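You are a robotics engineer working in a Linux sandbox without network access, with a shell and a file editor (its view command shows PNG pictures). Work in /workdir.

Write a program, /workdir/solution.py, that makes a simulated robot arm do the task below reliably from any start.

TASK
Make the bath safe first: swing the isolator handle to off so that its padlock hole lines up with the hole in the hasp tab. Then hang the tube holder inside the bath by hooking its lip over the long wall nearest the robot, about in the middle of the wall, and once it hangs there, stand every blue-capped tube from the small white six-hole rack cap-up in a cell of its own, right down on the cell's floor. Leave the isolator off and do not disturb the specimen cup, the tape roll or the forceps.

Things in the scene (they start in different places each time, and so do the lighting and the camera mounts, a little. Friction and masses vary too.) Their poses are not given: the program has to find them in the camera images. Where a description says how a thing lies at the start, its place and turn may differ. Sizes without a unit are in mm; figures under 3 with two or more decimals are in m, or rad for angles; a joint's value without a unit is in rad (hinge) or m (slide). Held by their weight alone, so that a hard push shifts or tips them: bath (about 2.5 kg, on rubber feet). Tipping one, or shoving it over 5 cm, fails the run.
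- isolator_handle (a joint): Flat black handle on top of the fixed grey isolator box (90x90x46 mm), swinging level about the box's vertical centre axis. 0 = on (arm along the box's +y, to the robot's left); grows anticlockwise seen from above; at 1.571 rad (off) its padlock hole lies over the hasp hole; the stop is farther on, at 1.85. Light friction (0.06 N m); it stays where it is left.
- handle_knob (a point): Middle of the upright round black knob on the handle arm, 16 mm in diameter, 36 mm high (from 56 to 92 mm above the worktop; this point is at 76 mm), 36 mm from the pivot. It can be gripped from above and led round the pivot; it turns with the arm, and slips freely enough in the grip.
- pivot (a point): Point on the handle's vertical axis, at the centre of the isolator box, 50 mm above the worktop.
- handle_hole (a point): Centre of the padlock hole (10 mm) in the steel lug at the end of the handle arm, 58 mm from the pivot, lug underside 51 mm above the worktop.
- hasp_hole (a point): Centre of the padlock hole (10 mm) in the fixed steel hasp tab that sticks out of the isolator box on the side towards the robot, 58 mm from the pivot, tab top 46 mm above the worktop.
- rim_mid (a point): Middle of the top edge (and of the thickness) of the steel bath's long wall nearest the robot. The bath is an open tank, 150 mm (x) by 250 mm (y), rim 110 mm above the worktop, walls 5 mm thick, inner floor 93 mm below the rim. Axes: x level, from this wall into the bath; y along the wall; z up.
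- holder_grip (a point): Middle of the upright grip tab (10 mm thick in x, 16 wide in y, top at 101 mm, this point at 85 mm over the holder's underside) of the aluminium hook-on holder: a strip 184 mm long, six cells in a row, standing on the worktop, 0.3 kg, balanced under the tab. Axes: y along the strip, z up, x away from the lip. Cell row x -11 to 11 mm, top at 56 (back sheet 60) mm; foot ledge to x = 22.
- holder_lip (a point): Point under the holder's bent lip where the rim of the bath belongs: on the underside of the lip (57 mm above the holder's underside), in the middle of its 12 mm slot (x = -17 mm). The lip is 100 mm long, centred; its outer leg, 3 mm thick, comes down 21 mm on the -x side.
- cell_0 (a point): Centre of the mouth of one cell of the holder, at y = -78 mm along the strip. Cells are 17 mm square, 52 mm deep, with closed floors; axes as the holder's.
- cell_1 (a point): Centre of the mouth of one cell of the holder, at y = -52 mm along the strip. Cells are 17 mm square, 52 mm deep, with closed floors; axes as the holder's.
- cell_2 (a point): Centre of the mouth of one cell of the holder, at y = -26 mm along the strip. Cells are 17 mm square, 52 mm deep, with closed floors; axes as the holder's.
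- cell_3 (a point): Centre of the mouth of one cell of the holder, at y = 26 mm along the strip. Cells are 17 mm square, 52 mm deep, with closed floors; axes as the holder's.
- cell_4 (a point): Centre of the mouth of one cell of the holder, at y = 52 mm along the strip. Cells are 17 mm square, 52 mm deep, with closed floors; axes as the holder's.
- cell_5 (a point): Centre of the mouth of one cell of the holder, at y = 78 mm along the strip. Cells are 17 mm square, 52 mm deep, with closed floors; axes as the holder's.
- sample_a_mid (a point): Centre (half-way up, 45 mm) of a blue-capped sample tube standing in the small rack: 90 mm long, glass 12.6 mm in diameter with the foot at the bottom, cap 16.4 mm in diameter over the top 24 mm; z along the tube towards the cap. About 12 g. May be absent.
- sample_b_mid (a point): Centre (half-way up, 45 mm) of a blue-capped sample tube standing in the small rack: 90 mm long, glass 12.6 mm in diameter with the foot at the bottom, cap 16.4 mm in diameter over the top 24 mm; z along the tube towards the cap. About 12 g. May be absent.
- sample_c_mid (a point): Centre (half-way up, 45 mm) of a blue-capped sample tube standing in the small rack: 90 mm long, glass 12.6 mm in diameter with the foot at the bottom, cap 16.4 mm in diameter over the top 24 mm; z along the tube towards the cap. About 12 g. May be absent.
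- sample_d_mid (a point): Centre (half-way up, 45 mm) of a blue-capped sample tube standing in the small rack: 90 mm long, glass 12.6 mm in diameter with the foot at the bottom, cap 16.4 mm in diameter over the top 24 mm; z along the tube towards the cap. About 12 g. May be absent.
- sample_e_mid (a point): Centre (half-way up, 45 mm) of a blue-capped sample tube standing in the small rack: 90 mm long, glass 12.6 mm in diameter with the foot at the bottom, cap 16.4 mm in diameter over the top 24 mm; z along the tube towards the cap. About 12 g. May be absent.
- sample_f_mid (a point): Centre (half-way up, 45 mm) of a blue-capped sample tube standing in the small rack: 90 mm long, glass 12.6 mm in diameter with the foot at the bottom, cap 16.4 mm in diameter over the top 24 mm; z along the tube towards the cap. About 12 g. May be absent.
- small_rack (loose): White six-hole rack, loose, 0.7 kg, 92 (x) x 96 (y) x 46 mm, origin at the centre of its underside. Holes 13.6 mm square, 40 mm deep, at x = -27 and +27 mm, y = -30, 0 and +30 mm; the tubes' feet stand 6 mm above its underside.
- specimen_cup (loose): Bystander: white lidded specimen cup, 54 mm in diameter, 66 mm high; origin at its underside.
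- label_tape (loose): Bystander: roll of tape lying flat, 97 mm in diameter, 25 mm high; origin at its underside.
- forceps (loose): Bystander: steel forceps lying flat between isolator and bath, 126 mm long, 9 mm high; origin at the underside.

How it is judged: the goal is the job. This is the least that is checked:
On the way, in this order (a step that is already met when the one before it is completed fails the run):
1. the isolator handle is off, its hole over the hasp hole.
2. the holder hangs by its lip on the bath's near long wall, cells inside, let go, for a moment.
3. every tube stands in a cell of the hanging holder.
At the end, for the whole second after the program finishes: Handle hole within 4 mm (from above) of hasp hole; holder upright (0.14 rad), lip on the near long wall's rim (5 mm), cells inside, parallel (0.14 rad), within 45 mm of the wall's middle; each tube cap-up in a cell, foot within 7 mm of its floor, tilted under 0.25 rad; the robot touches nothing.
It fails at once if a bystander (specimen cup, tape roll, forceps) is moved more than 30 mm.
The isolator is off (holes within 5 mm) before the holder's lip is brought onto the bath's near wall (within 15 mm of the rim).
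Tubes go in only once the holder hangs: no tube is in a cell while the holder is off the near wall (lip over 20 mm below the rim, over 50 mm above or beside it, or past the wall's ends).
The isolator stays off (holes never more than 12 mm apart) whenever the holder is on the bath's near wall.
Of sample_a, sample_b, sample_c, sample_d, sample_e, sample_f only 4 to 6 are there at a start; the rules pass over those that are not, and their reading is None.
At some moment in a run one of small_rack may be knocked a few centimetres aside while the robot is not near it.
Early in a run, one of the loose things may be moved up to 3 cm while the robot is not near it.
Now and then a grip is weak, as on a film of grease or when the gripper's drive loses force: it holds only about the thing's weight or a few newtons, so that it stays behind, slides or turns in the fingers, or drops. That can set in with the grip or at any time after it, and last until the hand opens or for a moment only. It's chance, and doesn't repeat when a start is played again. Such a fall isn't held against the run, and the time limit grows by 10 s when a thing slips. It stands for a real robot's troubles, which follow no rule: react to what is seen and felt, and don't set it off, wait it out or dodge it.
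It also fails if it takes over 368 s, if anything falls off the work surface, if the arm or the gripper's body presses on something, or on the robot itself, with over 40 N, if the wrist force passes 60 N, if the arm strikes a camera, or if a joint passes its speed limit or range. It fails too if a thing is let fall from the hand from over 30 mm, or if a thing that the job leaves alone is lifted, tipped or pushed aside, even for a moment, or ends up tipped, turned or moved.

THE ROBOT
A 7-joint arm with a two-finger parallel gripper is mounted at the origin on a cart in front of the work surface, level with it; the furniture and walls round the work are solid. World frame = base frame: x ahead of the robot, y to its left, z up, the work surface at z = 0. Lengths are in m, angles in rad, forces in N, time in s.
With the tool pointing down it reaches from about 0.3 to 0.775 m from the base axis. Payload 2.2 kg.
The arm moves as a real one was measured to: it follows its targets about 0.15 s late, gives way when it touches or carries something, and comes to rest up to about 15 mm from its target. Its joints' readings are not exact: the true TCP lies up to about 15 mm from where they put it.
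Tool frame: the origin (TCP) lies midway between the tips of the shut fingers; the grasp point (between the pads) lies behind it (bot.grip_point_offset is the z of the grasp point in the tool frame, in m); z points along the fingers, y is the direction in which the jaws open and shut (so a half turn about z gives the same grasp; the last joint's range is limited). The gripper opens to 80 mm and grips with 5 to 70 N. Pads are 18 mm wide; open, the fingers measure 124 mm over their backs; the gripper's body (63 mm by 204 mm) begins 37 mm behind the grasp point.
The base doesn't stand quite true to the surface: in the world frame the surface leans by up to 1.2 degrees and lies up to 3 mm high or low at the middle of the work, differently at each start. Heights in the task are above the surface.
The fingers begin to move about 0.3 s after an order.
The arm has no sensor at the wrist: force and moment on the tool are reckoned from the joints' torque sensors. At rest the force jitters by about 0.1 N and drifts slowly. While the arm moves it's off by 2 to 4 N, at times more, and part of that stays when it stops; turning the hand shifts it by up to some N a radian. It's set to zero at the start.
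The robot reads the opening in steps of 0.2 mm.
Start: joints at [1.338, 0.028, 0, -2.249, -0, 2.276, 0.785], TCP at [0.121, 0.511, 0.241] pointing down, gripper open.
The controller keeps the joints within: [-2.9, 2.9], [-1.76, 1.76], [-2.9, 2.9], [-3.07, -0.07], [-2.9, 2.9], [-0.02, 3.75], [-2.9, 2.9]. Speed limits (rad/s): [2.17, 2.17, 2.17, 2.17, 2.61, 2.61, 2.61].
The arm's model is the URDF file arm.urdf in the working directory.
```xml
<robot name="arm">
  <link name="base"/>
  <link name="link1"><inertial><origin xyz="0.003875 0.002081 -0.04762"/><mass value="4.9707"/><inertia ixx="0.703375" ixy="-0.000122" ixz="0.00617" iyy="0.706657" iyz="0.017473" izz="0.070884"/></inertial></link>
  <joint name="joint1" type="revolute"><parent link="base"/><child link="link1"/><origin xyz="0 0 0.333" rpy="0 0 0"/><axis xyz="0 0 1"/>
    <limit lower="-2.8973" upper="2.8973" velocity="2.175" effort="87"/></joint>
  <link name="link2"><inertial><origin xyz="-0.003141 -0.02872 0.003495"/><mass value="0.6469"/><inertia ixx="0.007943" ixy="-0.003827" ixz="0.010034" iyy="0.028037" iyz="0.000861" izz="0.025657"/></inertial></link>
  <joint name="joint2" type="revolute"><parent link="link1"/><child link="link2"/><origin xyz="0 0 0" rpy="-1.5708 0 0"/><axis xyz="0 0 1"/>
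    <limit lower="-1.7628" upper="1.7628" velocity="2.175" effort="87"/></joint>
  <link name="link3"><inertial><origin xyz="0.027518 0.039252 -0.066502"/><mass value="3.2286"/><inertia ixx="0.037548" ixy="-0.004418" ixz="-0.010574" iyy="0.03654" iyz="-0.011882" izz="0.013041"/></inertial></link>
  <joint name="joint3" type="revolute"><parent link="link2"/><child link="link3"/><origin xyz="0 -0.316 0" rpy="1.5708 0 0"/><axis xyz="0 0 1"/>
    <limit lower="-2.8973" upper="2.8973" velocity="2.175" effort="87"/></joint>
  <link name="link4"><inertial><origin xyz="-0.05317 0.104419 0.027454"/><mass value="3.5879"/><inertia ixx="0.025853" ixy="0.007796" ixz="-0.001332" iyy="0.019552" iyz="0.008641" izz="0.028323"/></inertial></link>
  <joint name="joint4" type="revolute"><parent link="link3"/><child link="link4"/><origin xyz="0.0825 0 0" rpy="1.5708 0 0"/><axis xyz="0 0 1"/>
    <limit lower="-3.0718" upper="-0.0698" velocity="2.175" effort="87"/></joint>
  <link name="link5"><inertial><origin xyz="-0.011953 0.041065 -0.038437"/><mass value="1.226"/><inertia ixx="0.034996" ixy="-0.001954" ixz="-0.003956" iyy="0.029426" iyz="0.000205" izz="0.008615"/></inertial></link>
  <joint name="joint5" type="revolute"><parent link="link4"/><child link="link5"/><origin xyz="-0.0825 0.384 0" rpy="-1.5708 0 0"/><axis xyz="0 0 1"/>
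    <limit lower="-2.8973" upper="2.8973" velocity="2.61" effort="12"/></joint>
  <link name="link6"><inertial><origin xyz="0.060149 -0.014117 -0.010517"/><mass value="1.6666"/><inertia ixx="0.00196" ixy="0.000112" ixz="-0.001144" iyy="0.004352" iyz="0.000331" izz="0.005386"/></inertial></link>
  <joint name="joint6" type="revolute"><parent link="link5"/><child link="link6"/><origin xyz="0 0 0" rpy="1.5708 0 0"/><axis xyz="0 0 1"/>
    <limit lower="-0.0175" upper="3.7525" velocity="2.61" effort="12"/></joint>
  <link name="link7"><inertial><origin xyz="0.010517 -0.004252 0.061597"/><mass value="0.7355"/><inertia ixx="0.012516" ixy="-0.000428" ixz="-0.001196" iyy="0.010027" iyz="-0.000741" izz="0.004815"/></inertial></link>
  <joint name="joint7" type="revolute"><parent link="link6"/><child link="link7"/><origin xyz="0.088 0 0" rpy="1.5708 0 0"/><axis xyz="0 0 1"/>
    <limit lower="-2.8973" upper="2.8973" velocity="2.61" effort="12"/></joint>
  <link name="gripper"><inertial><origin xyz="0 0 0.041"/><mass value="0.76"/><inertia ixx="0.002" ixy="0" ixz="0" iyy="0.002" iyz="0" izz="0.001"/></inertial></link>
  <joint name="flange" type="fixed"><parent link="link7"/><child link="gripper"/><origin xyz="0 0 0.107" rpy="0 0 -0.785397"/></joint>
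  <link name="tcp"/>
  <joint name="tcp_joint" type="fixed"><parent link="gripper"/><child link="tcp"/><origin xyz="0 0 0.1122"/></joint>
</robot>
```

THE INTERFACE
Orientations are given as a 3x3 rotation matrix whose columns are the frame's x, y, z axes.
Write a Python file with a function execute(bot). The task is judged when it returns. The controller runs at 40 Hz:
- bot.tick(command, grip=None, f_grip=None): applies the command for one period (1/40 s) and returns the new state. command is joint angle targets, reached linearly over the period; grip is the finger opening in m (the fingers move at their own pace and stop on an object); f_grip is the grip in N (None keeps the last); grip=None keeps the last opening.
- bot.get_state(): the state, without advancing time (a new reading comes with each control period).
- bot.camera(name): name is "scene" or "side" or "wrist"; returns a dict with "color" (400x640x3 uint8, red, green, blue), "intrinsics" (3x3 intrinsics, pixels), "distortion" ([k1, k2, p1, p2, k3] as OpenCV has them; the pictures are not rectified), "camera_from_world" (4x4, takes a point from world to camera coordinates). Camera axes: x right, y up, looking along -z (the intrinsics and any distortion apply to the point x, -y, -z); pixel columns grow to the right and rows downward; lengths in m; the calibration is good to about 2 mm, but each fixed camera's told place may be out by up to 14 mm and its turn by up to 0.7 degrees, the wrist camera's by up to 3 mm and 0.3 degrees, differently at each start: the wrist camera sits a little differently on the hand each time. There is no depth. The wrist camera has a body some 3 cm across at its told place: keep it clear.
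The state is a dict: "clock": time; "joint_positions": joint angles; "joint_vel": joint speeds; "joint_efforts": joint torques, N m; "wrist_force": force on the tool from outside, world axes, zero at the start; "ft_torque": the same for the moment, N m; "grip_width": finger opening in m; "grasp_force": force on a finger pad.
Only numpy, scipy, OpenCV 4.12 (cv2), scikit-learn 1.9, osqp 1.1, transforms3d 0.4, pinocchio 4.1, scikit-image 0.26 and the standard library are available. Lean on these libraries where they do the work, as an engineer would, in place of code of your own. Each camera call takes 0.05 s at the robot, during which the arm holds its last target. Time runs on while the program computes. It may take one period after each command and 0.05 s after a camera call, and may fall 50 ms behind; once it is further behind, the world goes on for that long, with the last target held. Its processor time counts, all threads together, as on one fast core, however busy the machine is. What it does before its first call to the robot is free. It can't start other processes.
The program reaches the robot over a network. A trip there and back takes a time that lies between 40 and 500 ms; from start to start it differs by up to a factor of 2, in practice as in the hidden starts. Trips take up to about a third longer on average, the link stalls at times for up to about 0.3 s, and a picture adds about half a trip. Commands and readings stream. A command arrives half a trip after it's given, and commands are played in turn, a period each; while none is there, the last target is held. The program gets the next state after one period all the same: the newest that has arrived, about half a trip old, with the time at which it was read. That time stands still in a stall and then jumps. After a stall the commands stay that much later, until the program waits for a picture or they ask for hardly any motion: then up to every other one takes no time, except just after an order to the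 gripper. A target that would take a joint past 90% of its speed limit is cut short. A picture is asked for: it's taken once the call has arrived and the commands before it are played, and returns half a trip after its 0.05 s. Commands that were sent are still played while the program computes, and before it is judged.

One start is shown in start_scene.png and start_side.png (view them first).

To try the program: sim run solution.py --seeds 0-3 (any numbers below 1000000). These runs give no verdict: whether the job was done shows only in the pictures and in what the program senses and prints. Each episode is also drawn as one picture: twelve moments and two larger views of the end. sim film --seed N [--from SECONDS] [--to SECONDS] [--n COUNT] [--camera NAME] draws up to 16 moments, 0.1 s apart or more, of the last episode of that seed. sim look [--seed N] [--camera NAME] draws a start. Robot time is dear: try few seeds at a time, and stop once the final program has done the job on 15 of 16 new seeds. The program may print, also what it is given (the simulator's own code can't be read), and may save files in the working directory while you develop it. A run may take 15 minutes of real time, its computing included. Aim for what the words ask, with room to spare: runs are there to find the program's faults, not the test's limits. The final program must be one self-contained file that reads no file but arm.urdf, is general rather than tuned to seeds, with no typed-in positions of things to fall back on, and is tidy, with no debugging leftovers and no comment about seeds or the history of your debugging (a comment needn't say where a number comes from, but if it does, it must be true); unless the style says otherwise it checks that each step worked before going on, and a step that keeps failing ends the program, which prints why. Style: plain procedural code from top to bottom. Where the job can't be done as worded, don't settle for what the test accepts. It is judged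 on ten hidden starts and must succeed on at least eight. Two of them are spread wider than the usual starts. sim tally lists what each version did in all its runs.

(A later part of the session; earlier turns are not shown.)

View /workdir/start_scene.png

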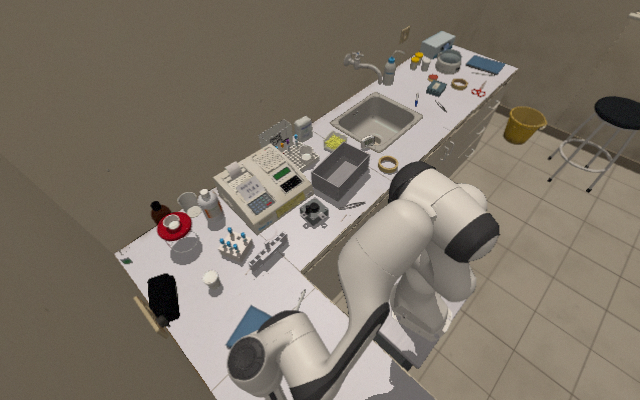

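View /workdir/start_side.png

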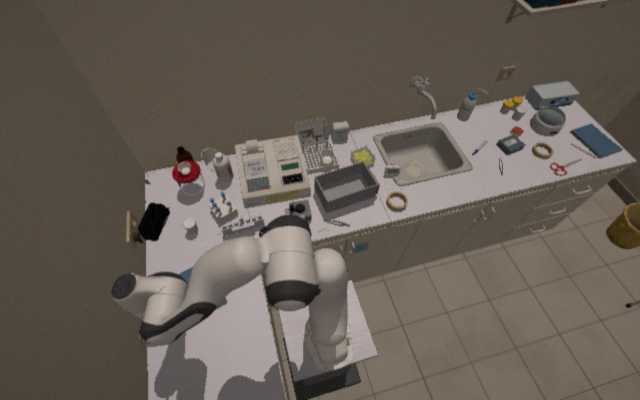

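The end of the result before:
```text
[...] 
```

```bash
cd /workdir && python3 - <<'E'
import sys; sys.path.insert(0,'/workdir/dev')
from ov import *
log,pics,fits=load(31);ims=[]
for n in (1,2,3):
  for f in fits:
    if f['n']==n and f['score']>.35: print(n,f['shape'],round(f['score'],2),f['guess'][:3,3]*1e3,apart(f['guess'],f['pose'])*1e3)
for n,sh in ((3,'BATH'),(11,'BATH')):
    f=max([f for f in fits if f['n']==n and f['shape']==sh and (n!=11 or f['k']['reach']==8)],key=lambda f:f['score']);v=view_of(pics[n]);v.camera,v.tool=f['camera'],f['tool']
    ims.append(overlay(v,[(BATH,f['pose'],[],None)],f=2 if n==11 else 3,txt=str(f['score'])))
sheet(ims,'/tmp/a.png')
for i in (1,4,5,11,13,62):print(pics[i]['belief'][:16]*1e3)
E
```

View /tmp/a.png

```text
1 HOLDER 0.77 [511.02 205.43   0.  ] [  0.38   4.2   11.02  -6.34 -20.33  20.48]
2 ISOLATOR 0.74 [490.34 -56.48   0.  ] [ -0.67   1.38   6.72   1.63 -17.87 -17.06]
2 BATH 0.45 [664.26  42.59   0.  ] [  7.98  -1.19   4.89  -7.53 -49.89  11.79]
2 HOLDER 0.71 [500.26 202.59   0.  ] [-0.49  3.61 -1.76 -8.97 -8.08 21.04]
3 BATH 0.6 [ 551.25 -270.15    0.  ] [ -4.39  -0.54   5.71 -16.85  42.08   4.7 ]
[ 0.    0.    0.    0.    0.    0.    0.   -2.19  0.97  1.    0.13 -1.53 -2.69  0.    0.    0.  ]
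[  0.    11.46   0.17  -0.51  31.72   3.54 -13.07  -2.5    1.12   1.09   1.39   1.09  -3.16 -11.53  -0.82 -19.  ]
[  0.     9.69   7.97  -6.22  30.32   2.68  -9.3   -2.39   1.14   1.02   2.13   0.25  -3.02 -10.08  -2.18 -20.7 ]
[-0.   10.56  7.22 -9.59 23.76  2.14  3.42 -1.76  2.35  0.72  5.95 -4.23 -2.92 -0.12 -5.42 -5.96]
[-0.   11.93  7.73 -9.04 24.34  1.93  1.28 -1.62  2.32  0.68  5.66 -5.09 -3.02  0.53 -5.94 -5.55]
[-0.   16.25  8.03 -7.37 25.11  1.49 -2.89 -1.33  2.21  0.6   4.89 -6.88 -3.22  1.89 -7.19 -5.64]
```

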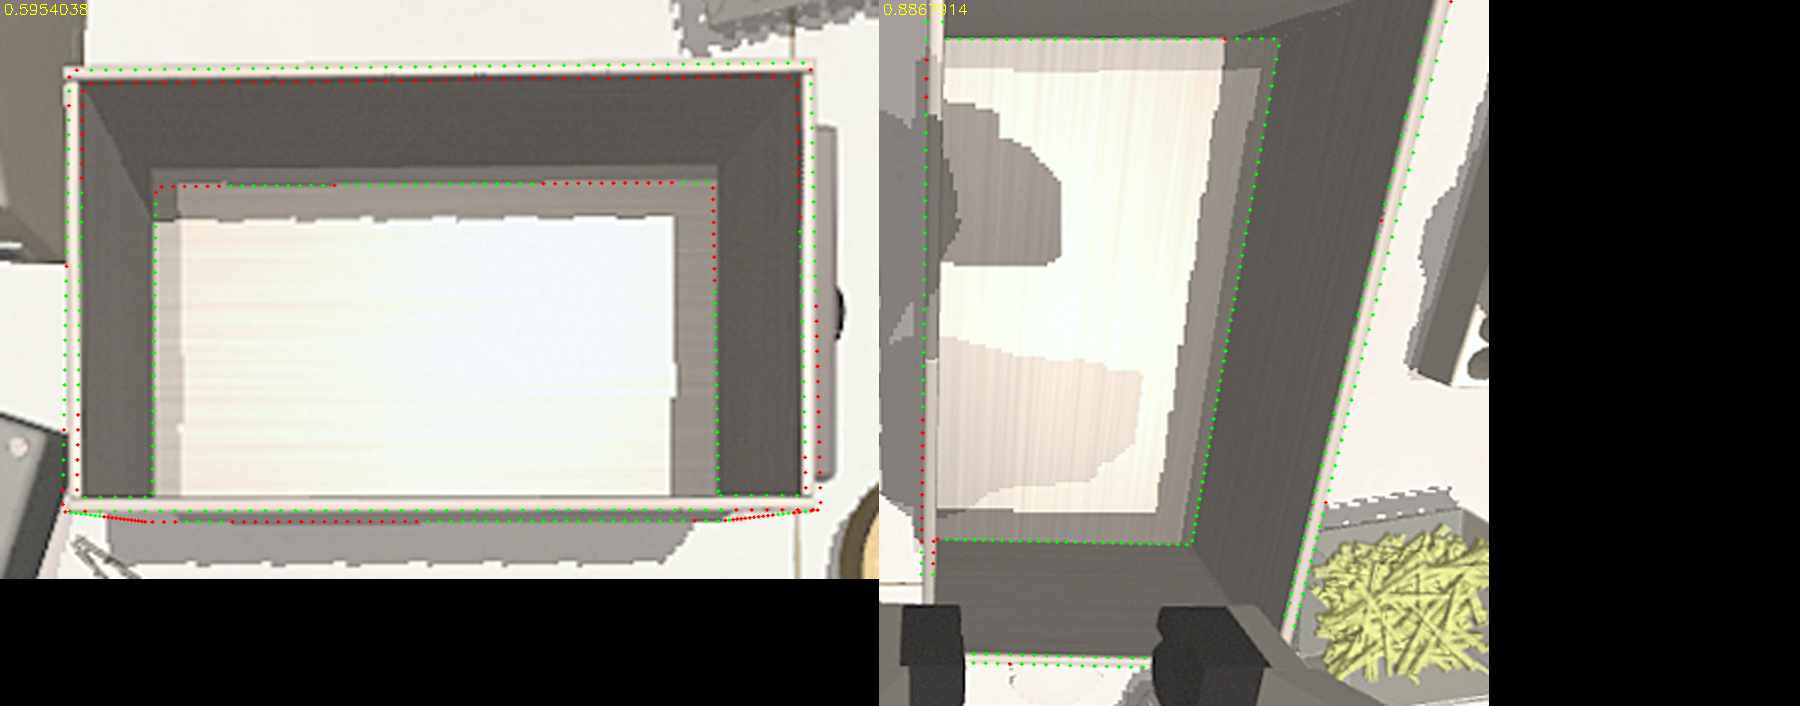

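```bash
cd /workdir && cp solution.py /tmp/before_ls.py && PYTHONPATH=dev python3 - <<'E'
from ed import *
rep('from scipy.optimize import approx_fprime','from scipy.optimize import least_squares')
rep('''DOUBT = np.r_[1e-4, [0.01] * 6, [2 * MM] * 3, [0.003] * 3, 0.008, 0.015, 0.015, [0.2] * 6]''',
'''DOUBT = np.r_[1e-4, [0.01] * 6, [2 * MM] * 3, [0.003] * 3, 0.008, 0.015, 0.015, [10.0] * 6]''')
between('def update_belief','def noise_of','''def update_belief(r, mismatch, noise):
    """Fit the belief to one more sighting, given as mismatch(belief). One that the others contradict counts for little."""
    def residuals(belief):
        errors = np.array([weight @ sighting(belief) for sighting, weight in r.sightings])
        size = (errors ** 2).sum(1, keepdims=True) / 10 + 1e-9
        return np.r_[belief / DOUBT, (errors * np.sqrt(np.log1p(size) / size)).ravel()]

    r.sightings.append((mismatch, inv(np.linalg.cholesky(noise))))
    r.belief = least_squares(residuals, r.belief, x_scale="jac", ftol=1e-4, max_nfev=12).x
    print("DBG kalman", round(max(norm(w @ s(r.belief)) ** 2 for s, w in r.sightings), 1), np.array([norm(w @ s(r.belief)) ** 2 for s, w in r.sightings]).round())


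''')
rep('belief=np.zeros(len(DOUBT)), doubt=np.diag(DOUBT ** 2),','belief=np.zeros(len(DOUBT)), sightings=[],')
between('def best_match','def locate','''def best_match(views, name, radius, yaws, spread, centre=None):
    """The likeliest upright pose of a thing in some pictures: the search's rough score, the fit, and the picture."""
    shape, height = THINGS[name]
    matches = [(rough, fit(view, shape, T, spread), T, view) for view in views
               for rough, T in search(view, name, middle_of(view) if centre is None else centre, radius, yaws)]
    rough, found, T, view = max(matches, key=lambda match: match[0] * match[1].score)
    # Tipping the guess a little gets its lower edges off the shadows that run beside them.
    tipped = [nudged(T @ frame(z=height), np.array([0, 0, 0, *tip, 0])) @ frame(z=-height)
              for tip in spread[3] * np.array([(1, 0), (-1, 0), (0, 1), (0, -1)])]
    return rough, best_of([found] + [fit(view, shape, guess, spread) for guess in tipped]), view


''')
rep('''    _, found = best_match(view, name, last[:2, 3], radius, yaw_of(last) + np.arange(-turn, turn + 0.01, 0.05),
                          LOOSELY / [1, 1, 3, 2, 2, 1])''','''    _, found, _ = best_match([view], name, radius, yaw_of(last) + np.arange(-turn, turn + 0.01, 0.05),
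                             LOOSELY / [1, 1, 3, 2, 2, 1], centre=last[:2, 3])''')
rep('''    matches = [(*best_match(view, name, middle_of(view), 0.18, np.arange(-0.9, 0.9, 0.05), LOOSELY), view) for view in views]
    rough, found, view = max(matches, key=lambda match: match[0] * match[1].score)
''','''    rough, found, view = best_match(views, name, 0.18, np.arange(-0.9, 0.9, 0.05), LOOSELY)
''')
m='''def middle_of(view):
    return view.camera[:2, 3] + (0.04, -0.02)


'''
rep(m,'')
rep('def cap_spots(',m.replace('view):\n','view):\n    """Where on the worktop the free part of a picture taken straight down is centred."""\n')+'def cap_spots(')
rep('''for i in np.argsort(redness)[-4:])''','''for i in np.argsort(redness)[-10:])''')
save()
E
cat > dev/replay.py <<'E'
import sys,time; sys.path.insert(0,'/workdir/dev')
from ov import *
def replay(s,verbose=True):
    log,pics,fits=load(s);cur=[0]
    class B:
        def camera(b,n):return pics[cur[0]]
        def tick(b,*a,**k):p=pics[cur[0]];return dict(p['s'],joint_positions=p['q'],grip_width=p['opening'])
    r=SimpleNamespace(bot=B(),target=pics[0]['q'],belief=np.zeros(22),sightings=[],mount=None,places={},lag=.3,q=pics[0]['q'],state=pics[0]['s'])
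    def L(i):cur[0]=i;return look(r)
    t=time.time()
    calibrate_mount(r);views=[L(i) for i in (1,2,3)]
    for n in THINGS:spot_thing(r,views,n)
    nb=0
    for i,p in enumerate(pics):
        st=p['stack']
        if st[1] in('read_isolator','swing_handle'):locate(r,L(i),'isolator',.02,.1)
        if st[1]=='find':locate(r,L(i),'bath' if st[2]=='hang_holder' else 'holder',.06)
        if st[1]=='pick_holder' and p['opening']>.02:locate(r,L(i),'holder',.01,.05)
    print(s,'belief',r.belief[:16]*1e3,time.time()-t);print(s,'before',pics[-1]['belief'][:16]*1e3)
for s in sys.argv[1:]:replay(s)
E
python3 dev/replay.py 31 32 6 17
```

```text
DBG pads 0.903924 [ 1.22  2.32 -0.71 -2.83 -1.93  4.24]
DBG kalman 0.9 [1.]
DBG survey isolator 0.51 0.77 [ 0.49 -0.06  0.01]
DBG kalman 0.9 [1. 0.]
DBG survey bath 0.8 0.8 [ 0.55 -0.27  0.01]
DBG kalman 0.9 [1. 1. 0.]
DBG survey holder 0.57 0.78 [0.51 0.21 0.01]
DBG kalman 3.6 [1. 1. 3. 4.]
DBG locate isolator 0.8275072 [ -2.91   3.38  -0.86  -0.09 -10.26 -13.81]
DBG kalman 5.4 [1. 1. 1. 5. 1.]
DBG locate isolator 0.6924265 [  1.04  -1.14   0.11 -11.01  -4.75  -0.73]
DBG kalman 6.5 [1. 1. 1. 6. 1. 2.]
DBG locate isolator 0.6593232 [ 0.42  0.72  0.08  9.8  -8.27  1.59]
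DBG kalman 6.9 [1. 1. 1. 7. 1. 2. 2.]
DBG locate isolator 0.8271597 [-0.03  0.15 -0.12  0.67 -2.25  0.35]
DBG kalman 7.1 [1. 1. 1. 7. 0. 2. 2. 0.]
DBG locate isolator 0.6825104 [ 0.34  0.    0.04  1.71 -5.58 -0.3 ]
DBG kalman 7.7 [1. 1. 0. 8. 0. 2. 1. 0. 1.]
DBG locate isolator 0.6752359 [ 0.1  -0.01 -0.06 -0.68 -1.87 -0.23]
DBG kalman 7.9 [1. 1. 0. 8. 0. 2. 1. 0. 0. 0.]
DBG locate isolator 0.8374316 [-0.12 -0.11 -0.07 -5.66  2.11  0.83]
DBG kalman 8.0 [1. 1. 0. 8. 0. 1. 1. 0. 1. 0. 0.]
DBG locate bath 0.9016933 [  7.19   0.17  -0.07  -0.15  -4.82 -13.86]
DBG kalman 8.7 [1. 1. 0. 9. 0. 2. 1. 0. 0. 0. 0. 1.]
DBG locate holder 0.8336774 [-0.63  1.48  0.76  0.93  9.49 -0.12]
DBG kalman 7.2 [1. 1. 0. 7. 0. 2. 1. 0. 1. 0. 1. 2. 5.]
DBG locate holder 0.801726 [ 0.28  1.03  1.24  9.74 -6.93  2.78]
DBG kalman 7.7 [1. 1. 1. 8. 0. 3. 1. 0. 0. 0. 1. 2. 7. 4.]
DBG locate isolator 0.82849866 [-0.72 -1.71 -0.03 -6.54  2.14 -3.49]
DBG kalman 7.6 [1. 1. 1. 8. 0. 3. 1. 0. 0. 0. 1. 2. 7. 5. 1.]
31 belief [ 0.    9.05 -0.11 -2.53 12.09  0.16 14.85 -1.9   1.17  0.79  1.77 -3.38 -1.99 10.49 -4.78 22.45] 5.559180021286011
31 before [-0.   16.25  8.03 -7.37 25.11  1.49 -2.89 -1.33  2.21  0.6   4.89 -6.88 -3.22  1.89 -7.19 -5.64]
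DBG pads 0.9314484 [-0.03  0.03 -1.63  0.34 -0.15  4.08]
DBG kalman 0.4 [0.]
DBG survey isolator 0.56 0.87 [0.48 0.04 0.01]
DBG kalman 0.4 [0. 0.]
DBG survey bath 0.81 0.92 [ 0.56 -0.28  0.01]
DBG kalman 0.4 [0. 0. 0.]
DBG survey holder 0.54 0.75 [0.4  0.27 0.01]
DBG kalman 0.6 [0. 1. 0. 0.]
DBG locate isolator 0.8959612 [ -1.71   3.3   -0.53  -1.93 -10.13  -8.34]
DBG kalman 0.8 [0. 1. 0. 0. 1.]
DBG locate isolator 0.73337233 [  0.65  -2.33  -0.37 -12.56   1.45  -2.98]
DBG kalman 2.6 [1. 2. 0. 0. 1. 3.]
DBG locate isolator 0.7305059 [ 0.21  0.19  0.14 -2.15 -4.96 -2.12]
DBG kalman 2.6 [1. 3. 0. 0. 1. 2. 1.]
DBG locate isolator 0.8818886 [-0.37  0.16  0.29  1.99  5.03  2.84]
DBG kalman 2.8 [1. 2. 0. 0. 1. 3. 1. 0.]
DBG locate bath 0.9742444 [ 6.69  2.84 -0.3   3.05 -0.94  1.05]
DBG kalman 3.4 [1. 2. 0. 0. 1. 3. 2. 0. 0.]
DBG locate holder 0.79359865 [-2.69  6.3   0.16  1.55  7.81  5.46]
DBG kalman 4.1 [1. 2. 0. 0. 1. 4. 2. 0. 1. 3.]
DBG locate holder 0.80709743 [ 0.01  0.22  0.44  2.49  2.37 -0.08]
DBG kalman 5.2 [1. 2. 0. 0. 1. 5. 3. 0. 1. 1. 2.]
32 belief [-0.    4.04  2.52 -6.3  13.76  1.03  7.8  -0.15 -0.45  1.39  1.15  1.35 -1.27  3.73  1.81 11.31] 4.679379463195801
32 before [-0.    4.21  2.88 -6.35 14.07  1.09  7.76 -0.17 -0.44  1.38  1.04  1.38 -1.39  3.92  1.69 11.53]
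DBG pads 0.92666095 [-0.11  1.26 -2.58  1.87 -1.38  0.62]
DBG kalman 0.2 [0.]
DBG survey isolator 0.55 0.84 [0.48 0.01 0.01]
DBG kalman 0.6 [0. 1.]
DBG survey bath 0.83 0.93 [ 0.52 -0.29  0.01]
DBG kalman 1.0 [0. 1. 0.]
DBG survey holder 0.47 0.79 [0.43 0.24 0.01]
DBG kalman 1.1 [0. 1. 1. 1.]
DBG locate isolator 0.8728659 [ -5.08   2.35   0.14  -3.43  -5.6  -12.3 ]
DBG kalman 1.4 [0. 1. 1. 1. 0.]
DBG locate isolator 0.7859148 [  1.05  -2.54  -0.42 -15.    -0.    -5.05]
DBG kalman 4.9 [0. 3. 1. 5. 1. 4.]
DBG locate isolator 0.71412474 [ 0.35  0.7   0.3   2.17 -6.01  2.34]
DBG kalman 6.1 [0. 3. 0. 6. 1. 5. 1.]
DBG locate isolator 0.8961216 [-0.33  0.31  0.24  4.98  2.78  1.64]
DBG kalman 6.5 [0. 3. 0. 7. 1. 5. 1. 1.]
DBG locate bath 0.9785551 [ 3.32  2.57 -0.49  0.86  1.84  2.12]
DBG kalman 6.1 [0. 2. 1. 6. 0. 5. 2. 0. 0.]
DBG locate holder 0.826519 [-3.96  6.21  0.08 -0.05  7.9   3.32]
DBG kalman 6.8 [0. 2. 1. 4. 1. 7. 2. 0. 0. 2.]
DBG locate holder 0.80528265 [ 0.16  0.11  0.24  1.9  -1.61  1.28]
DBG kalman 7.5 [0. 2. 1. 3. 1. 7. 2. 0. 0. 2. 0.]
DBG locate isolator 0.8893541 [-0.7  -0.68  0.05  5.49  0.61 -5.51]
DBG kalman 7.7 [0. 2. 1. 3. 0. 8. 3. 0. 1. 2. 0. 1.]
6 belief [  0.     5.5    2.19  -4.96  13.45   0.66  13.22  -1.25  -0.71   2.19   2.46   1.1    1.05  -8.78  -2.5  -11.4 ] 4.881201982498169
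6 before [ -0.     4.94   3.51  -5.31  13.52   0.81  14.3   -1.26  -0.68   2.16   2.61   0.99   1.08  -8.97  -2.31 -11.52]
DBG pads 0.90746534 [ 1.52 -0.28 -2.26 -2.33 -0.91  3.52]
DBG kalman 0.6 [1.]
DBG survey isolator 0.55 0.77 [0.48 0.04 0.01]
DBG kalman 0.5 [1. 0.]
DBG survey bath 0.87 0.92 [ 0.59 -0.31  0.  ]
DBG kalman 2.6 [0. 3. 1.]
DBG survey holder 0.5 0.81 [0.44 0.26 0.01]
DBG kalman 2.5 [0. 2. 2. 2.]
DBG locate isolator 0.9082489 [ -0.87   4.67   0.54  -2.77 -10.28 -12.74]
DBG kalman 2.7 [1. 3. 3. 2. 1.]
DBG locate isolator 0.75927407 [  0.85  -1.79  -0.65 -12.72  -5.93  -1.81]
DBG kalman 5.1 [1. 4. 2. 3. 2. 5.]
DBG locate isolator 0.69385356 [ 0.08  0.61  0.23  6.22 -4.31  2.2 ]
DBG kalman 5.1 [1. 4. 2. 3. 2. 5. 1.]
DBG locate isolator 0.8490107 [-0.21  0.48  0.4   5.4   1.14  1.32]
DBG kalman 6.3 [1. 4. 2. 3. 1. 6. 1. 1.]
DBG locate bath 0.9703454 [ 5.37 -2.97 -0.04 -3.22  1.79 -6.57]
DBG kalman 5.6 [1. 4. 3. 4. 1. 6. 2. 1. 1.]
DBG locate holder 0.7932271 [-2.47  6.03 -0.16 -0.46  6.14  2.02]
DBG kalman 6.6 [1. 4. 3. 3. 1. 7. 2. 1. 1. 1.]
DBG locate holder 0.7869071 [ 0.34  0.19  0.5   2.6  -5.7   0.02]
DBG kalman 6.2 [1. 4. 2. 4. 1. 6. 2. 1. 1. 2. 1.]
17 belief [  0.     6.82   2.99  -4.51  14.06   0.69  14.46   0.53   0.93   2.38   1.24  -2.01  -1.7    1.6  -15.19   7.12] 4.959702491760254
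17 before [ -0.     6.62   3.36  -4.19  13.88   0.33  15.25   0.5    1.01   2.37   1.51  -1.85  -1.79   1.53 -14.96   7.4 ]
```

```bash
cd /workdir && python3 - <<'E'
import sys; sys.path.insert(0,'/workdir/dev')
from ov import *
log,pics,fits=load(31);ims=[]
for n in (37,40,43):
    f=[f for f in fits if f['n']==n][-1];v=view_of(pics[n]);v.camera,v.tool=f['camera'],f['tool']
    ims.append(overlay(v,[(CAP,f['pose'],[],'tint')],f=3,txt=str(f['score']),pad=50))
for n in (54,55,59):
    f=max([f for f in fits if f['n']==n and f['shape']=='TUBE_ENDS'],key=lambda f:f['score']);v=view_of(pics[n]);v.camera,v.tool=f['camera'],f['tool']
    ims.append(overlay(v,[(TUBE_ENDS,f['pose'],[(GLASS,f['pose'])],'tint')],f=2,txt=str(f['score']),crop=(270,60,510,410)))
sheet(ims,'/tmp/b.png')
E
python3 dev/show.py data/run_32.pkl "[42]"; cp /tmp/a.png /tmp/c.png; python3 dev/show.py data/run_17.pkl "[21,53,54,55,56,57]"
```

View /tmp/b.png

View /tmp/a.png

View /tmp/c.png

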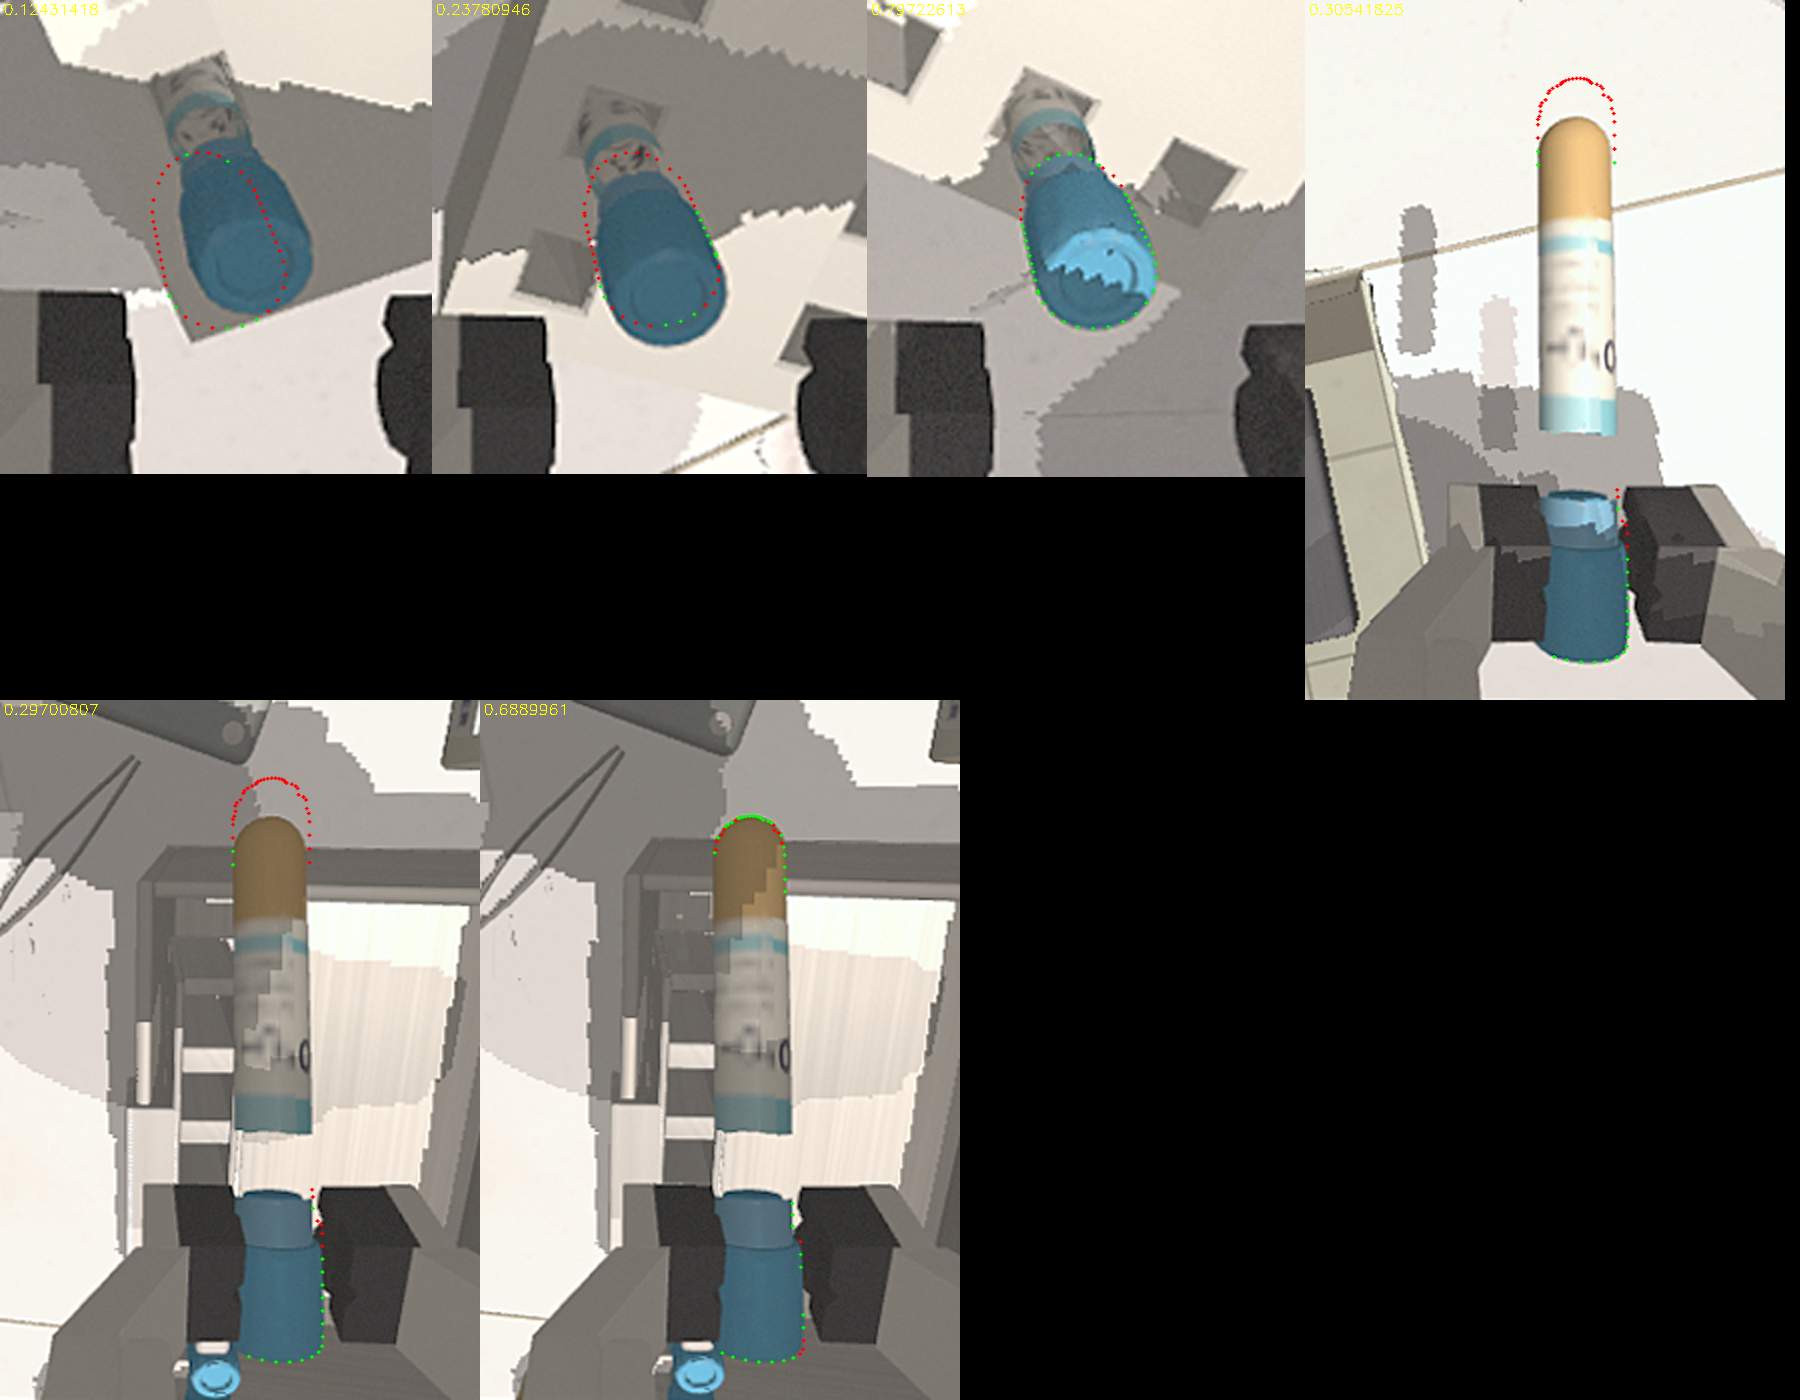

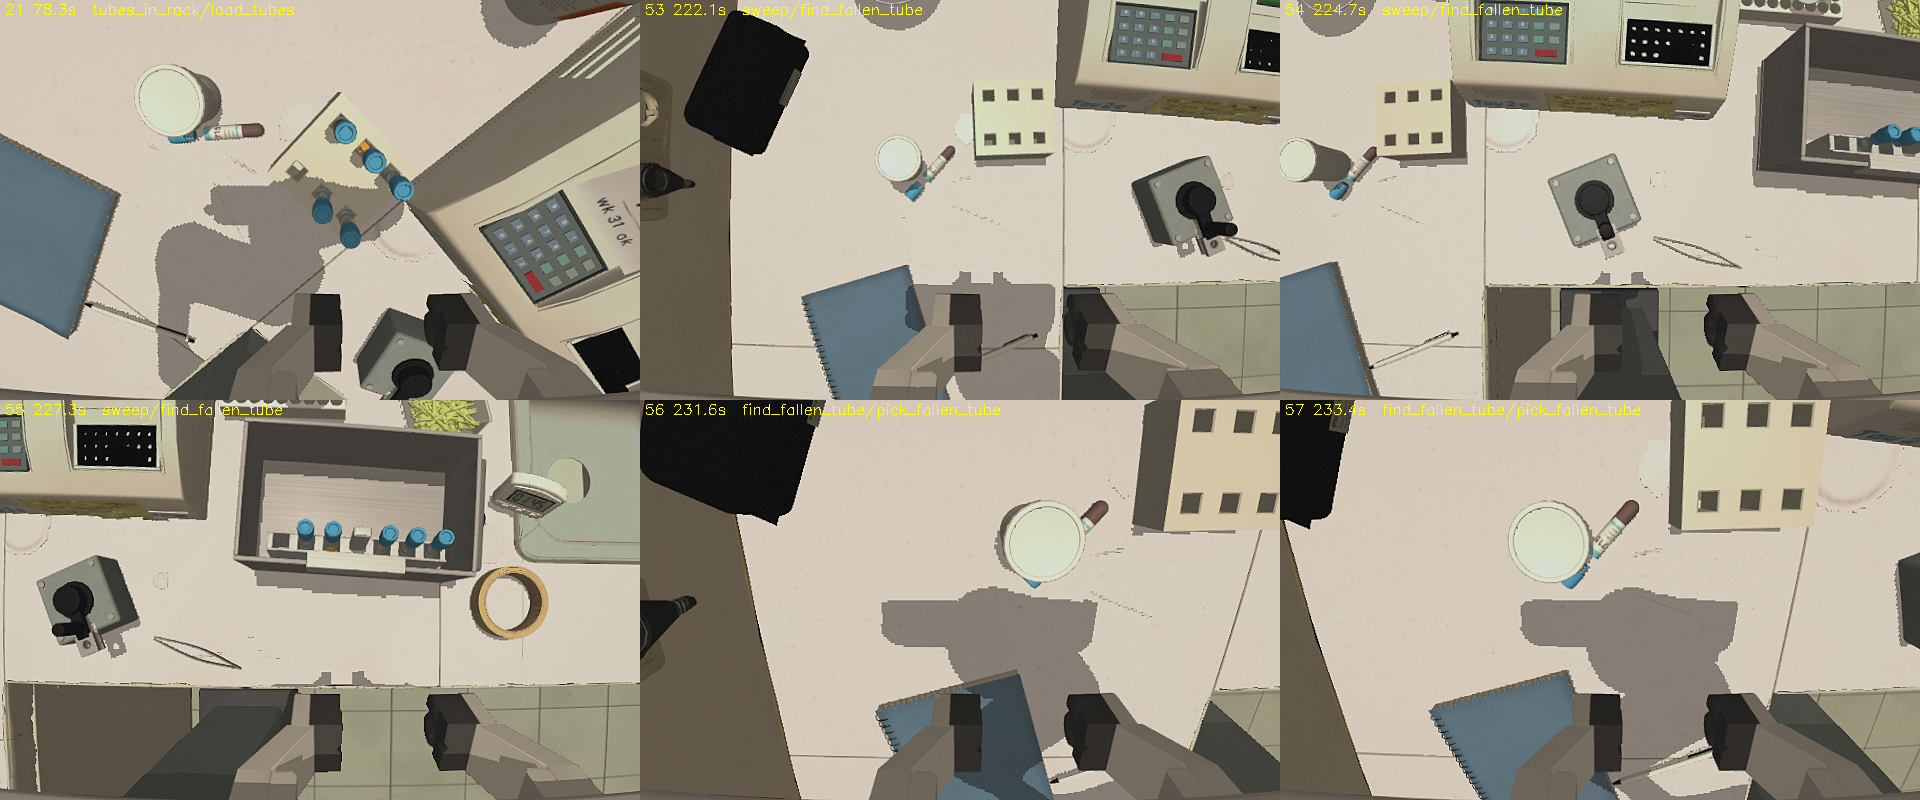

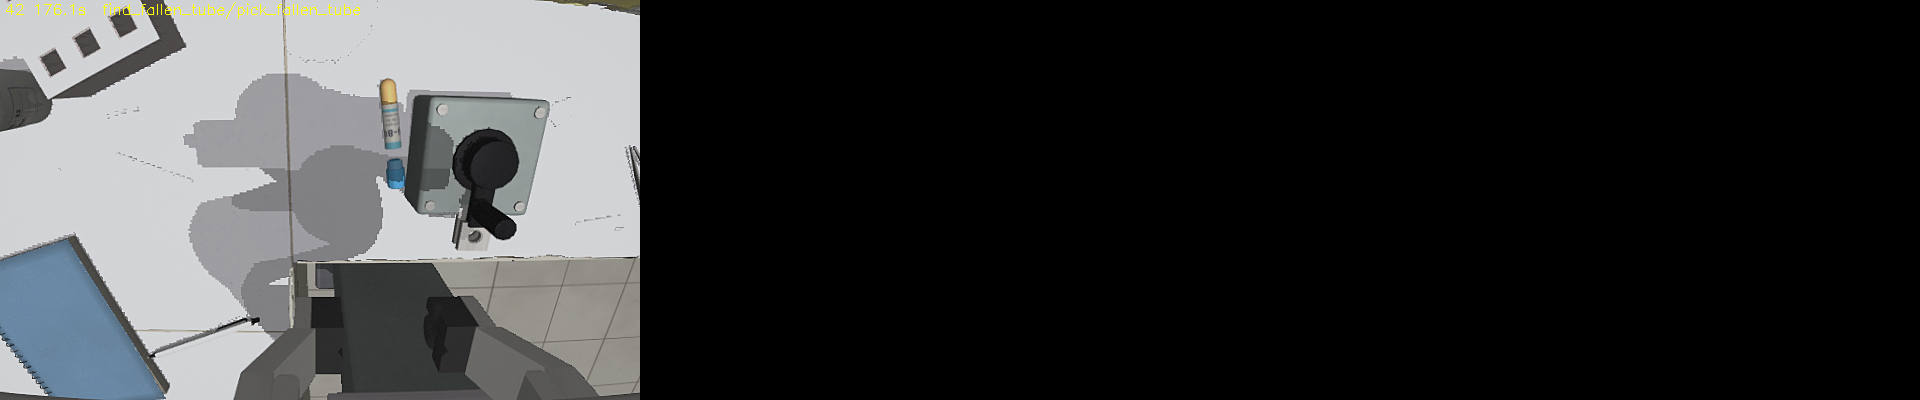

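```bash
cd /workdir && PYTHONPATH=dev python3 - <<'E'
from ed import *
between('def tube_in_hand','def tubes_in_rack','''def tube_in_hand(r, view, held):
    """The tube's pose in the tool frame, allowing for its having slid or turned; None if it is not there."""
    if r.state["grip_width"] < 10 * MM:
        return None
    spread = 1.5 * MM, 0.7 * MM, 2 * MM, 0.005, 0.02, 1e-3
    found = fit_tube(view, TUBE_ENDS, view.tool @ held, spread)
    if found.score < 0.55:
        slid = [view.tool @ held @ frame(z=-slide * MM) for slide in range(-9, 22, 3)]
        cap = best_of(fit_tube(view, CAP, T @ frame(x=shift * MM), spread) for T in slid for shift in (-3, 0, 3))
        swung = [turned(cap.pose, (0, turn, 0)) for turn in np.arange(-0.48, 0.5, 0.04)]
        moved = best_of(fit_tube(view, TUBE_ENDS, T, spread) for T in slid + swung)
        print("DBG slip?", found.score, moved.score)
        found = moved if moved.score > found.score + 0.08 else found
    print("DBG tube", found.score, apart(view.tool @ held, found.pose) * 1e3, r.state["grasp_force"])
    return inv(view.tool) @ found.pose


def standing_tube(view, spots, index, shifts=(0,)):
    """Fit the cap of the tube that stands in the rack near spots[index], starting so many mm to each side of it."""
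    others = [(CAP, frame(*spot, 6 * MM)) for i, spot in enumerate(spots) if i != index]
    spread = np.array([3 * MM, 3 * MM, 1 * MM, 1e-3, 1e-3, 1e-3])
    return best_of(fit(view, CAP, frame(*spots[index], 6 * MM) @ frame(x * MM, y * MM), spread, others, channel="tint")
                   for x in shifts for y in shifts)


''')
rep('found = standing_tube(look(r), tubes, index)','found = standing_tube(look(r), tubes, index, shifts=(-3.5, 0, 3.5))')
save()
E
sed -i 's/if r.state\["grip_width"\] < 10 \* MM:/if view.opening < 10 * MM:/' solution.py
python3 - <<'E'
import sys,time; sys.path.insert(0,'/workdir/dev')
from ov import *
log,pics,fits=load(31)
for n in (37,40,43):
    f=[f for f in fits if f['n']==n][-1];v=view_of(pics[n]);t=time.time()
    g=standing_tube(v,[f['guess'][:2,3]],0,(-3.5,0,3.5));print(g.score,(g.pose-f['guess'])[:3,3]*1e3,time.time()-t)
for n in (54,):
    f=[f for f in fits if f['n']==n][0];v=view_of(pics[n]);t=time.time()
    tube_in_hand(rstate(pics[n]),v,inv(v.tool)@f['guess']);print(time.time()-t)
E
```

```text
0.81072783 [ 0.64 -3.39  0.32] 0.07120037078857422
0.83331466 [ 1.57 -4.39 -0.11] 0.06974482536315918
0.81613237 [-0.22 -2.49  0.01] 0.07466626167297363
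DBG slip? 0.12082811 0.30541825
DBG tube 0.30541825 [  10.41   -0.89    4.28   -1.17 -124.82   -0.03] 24.95212279027328
0.6772174835205078
```

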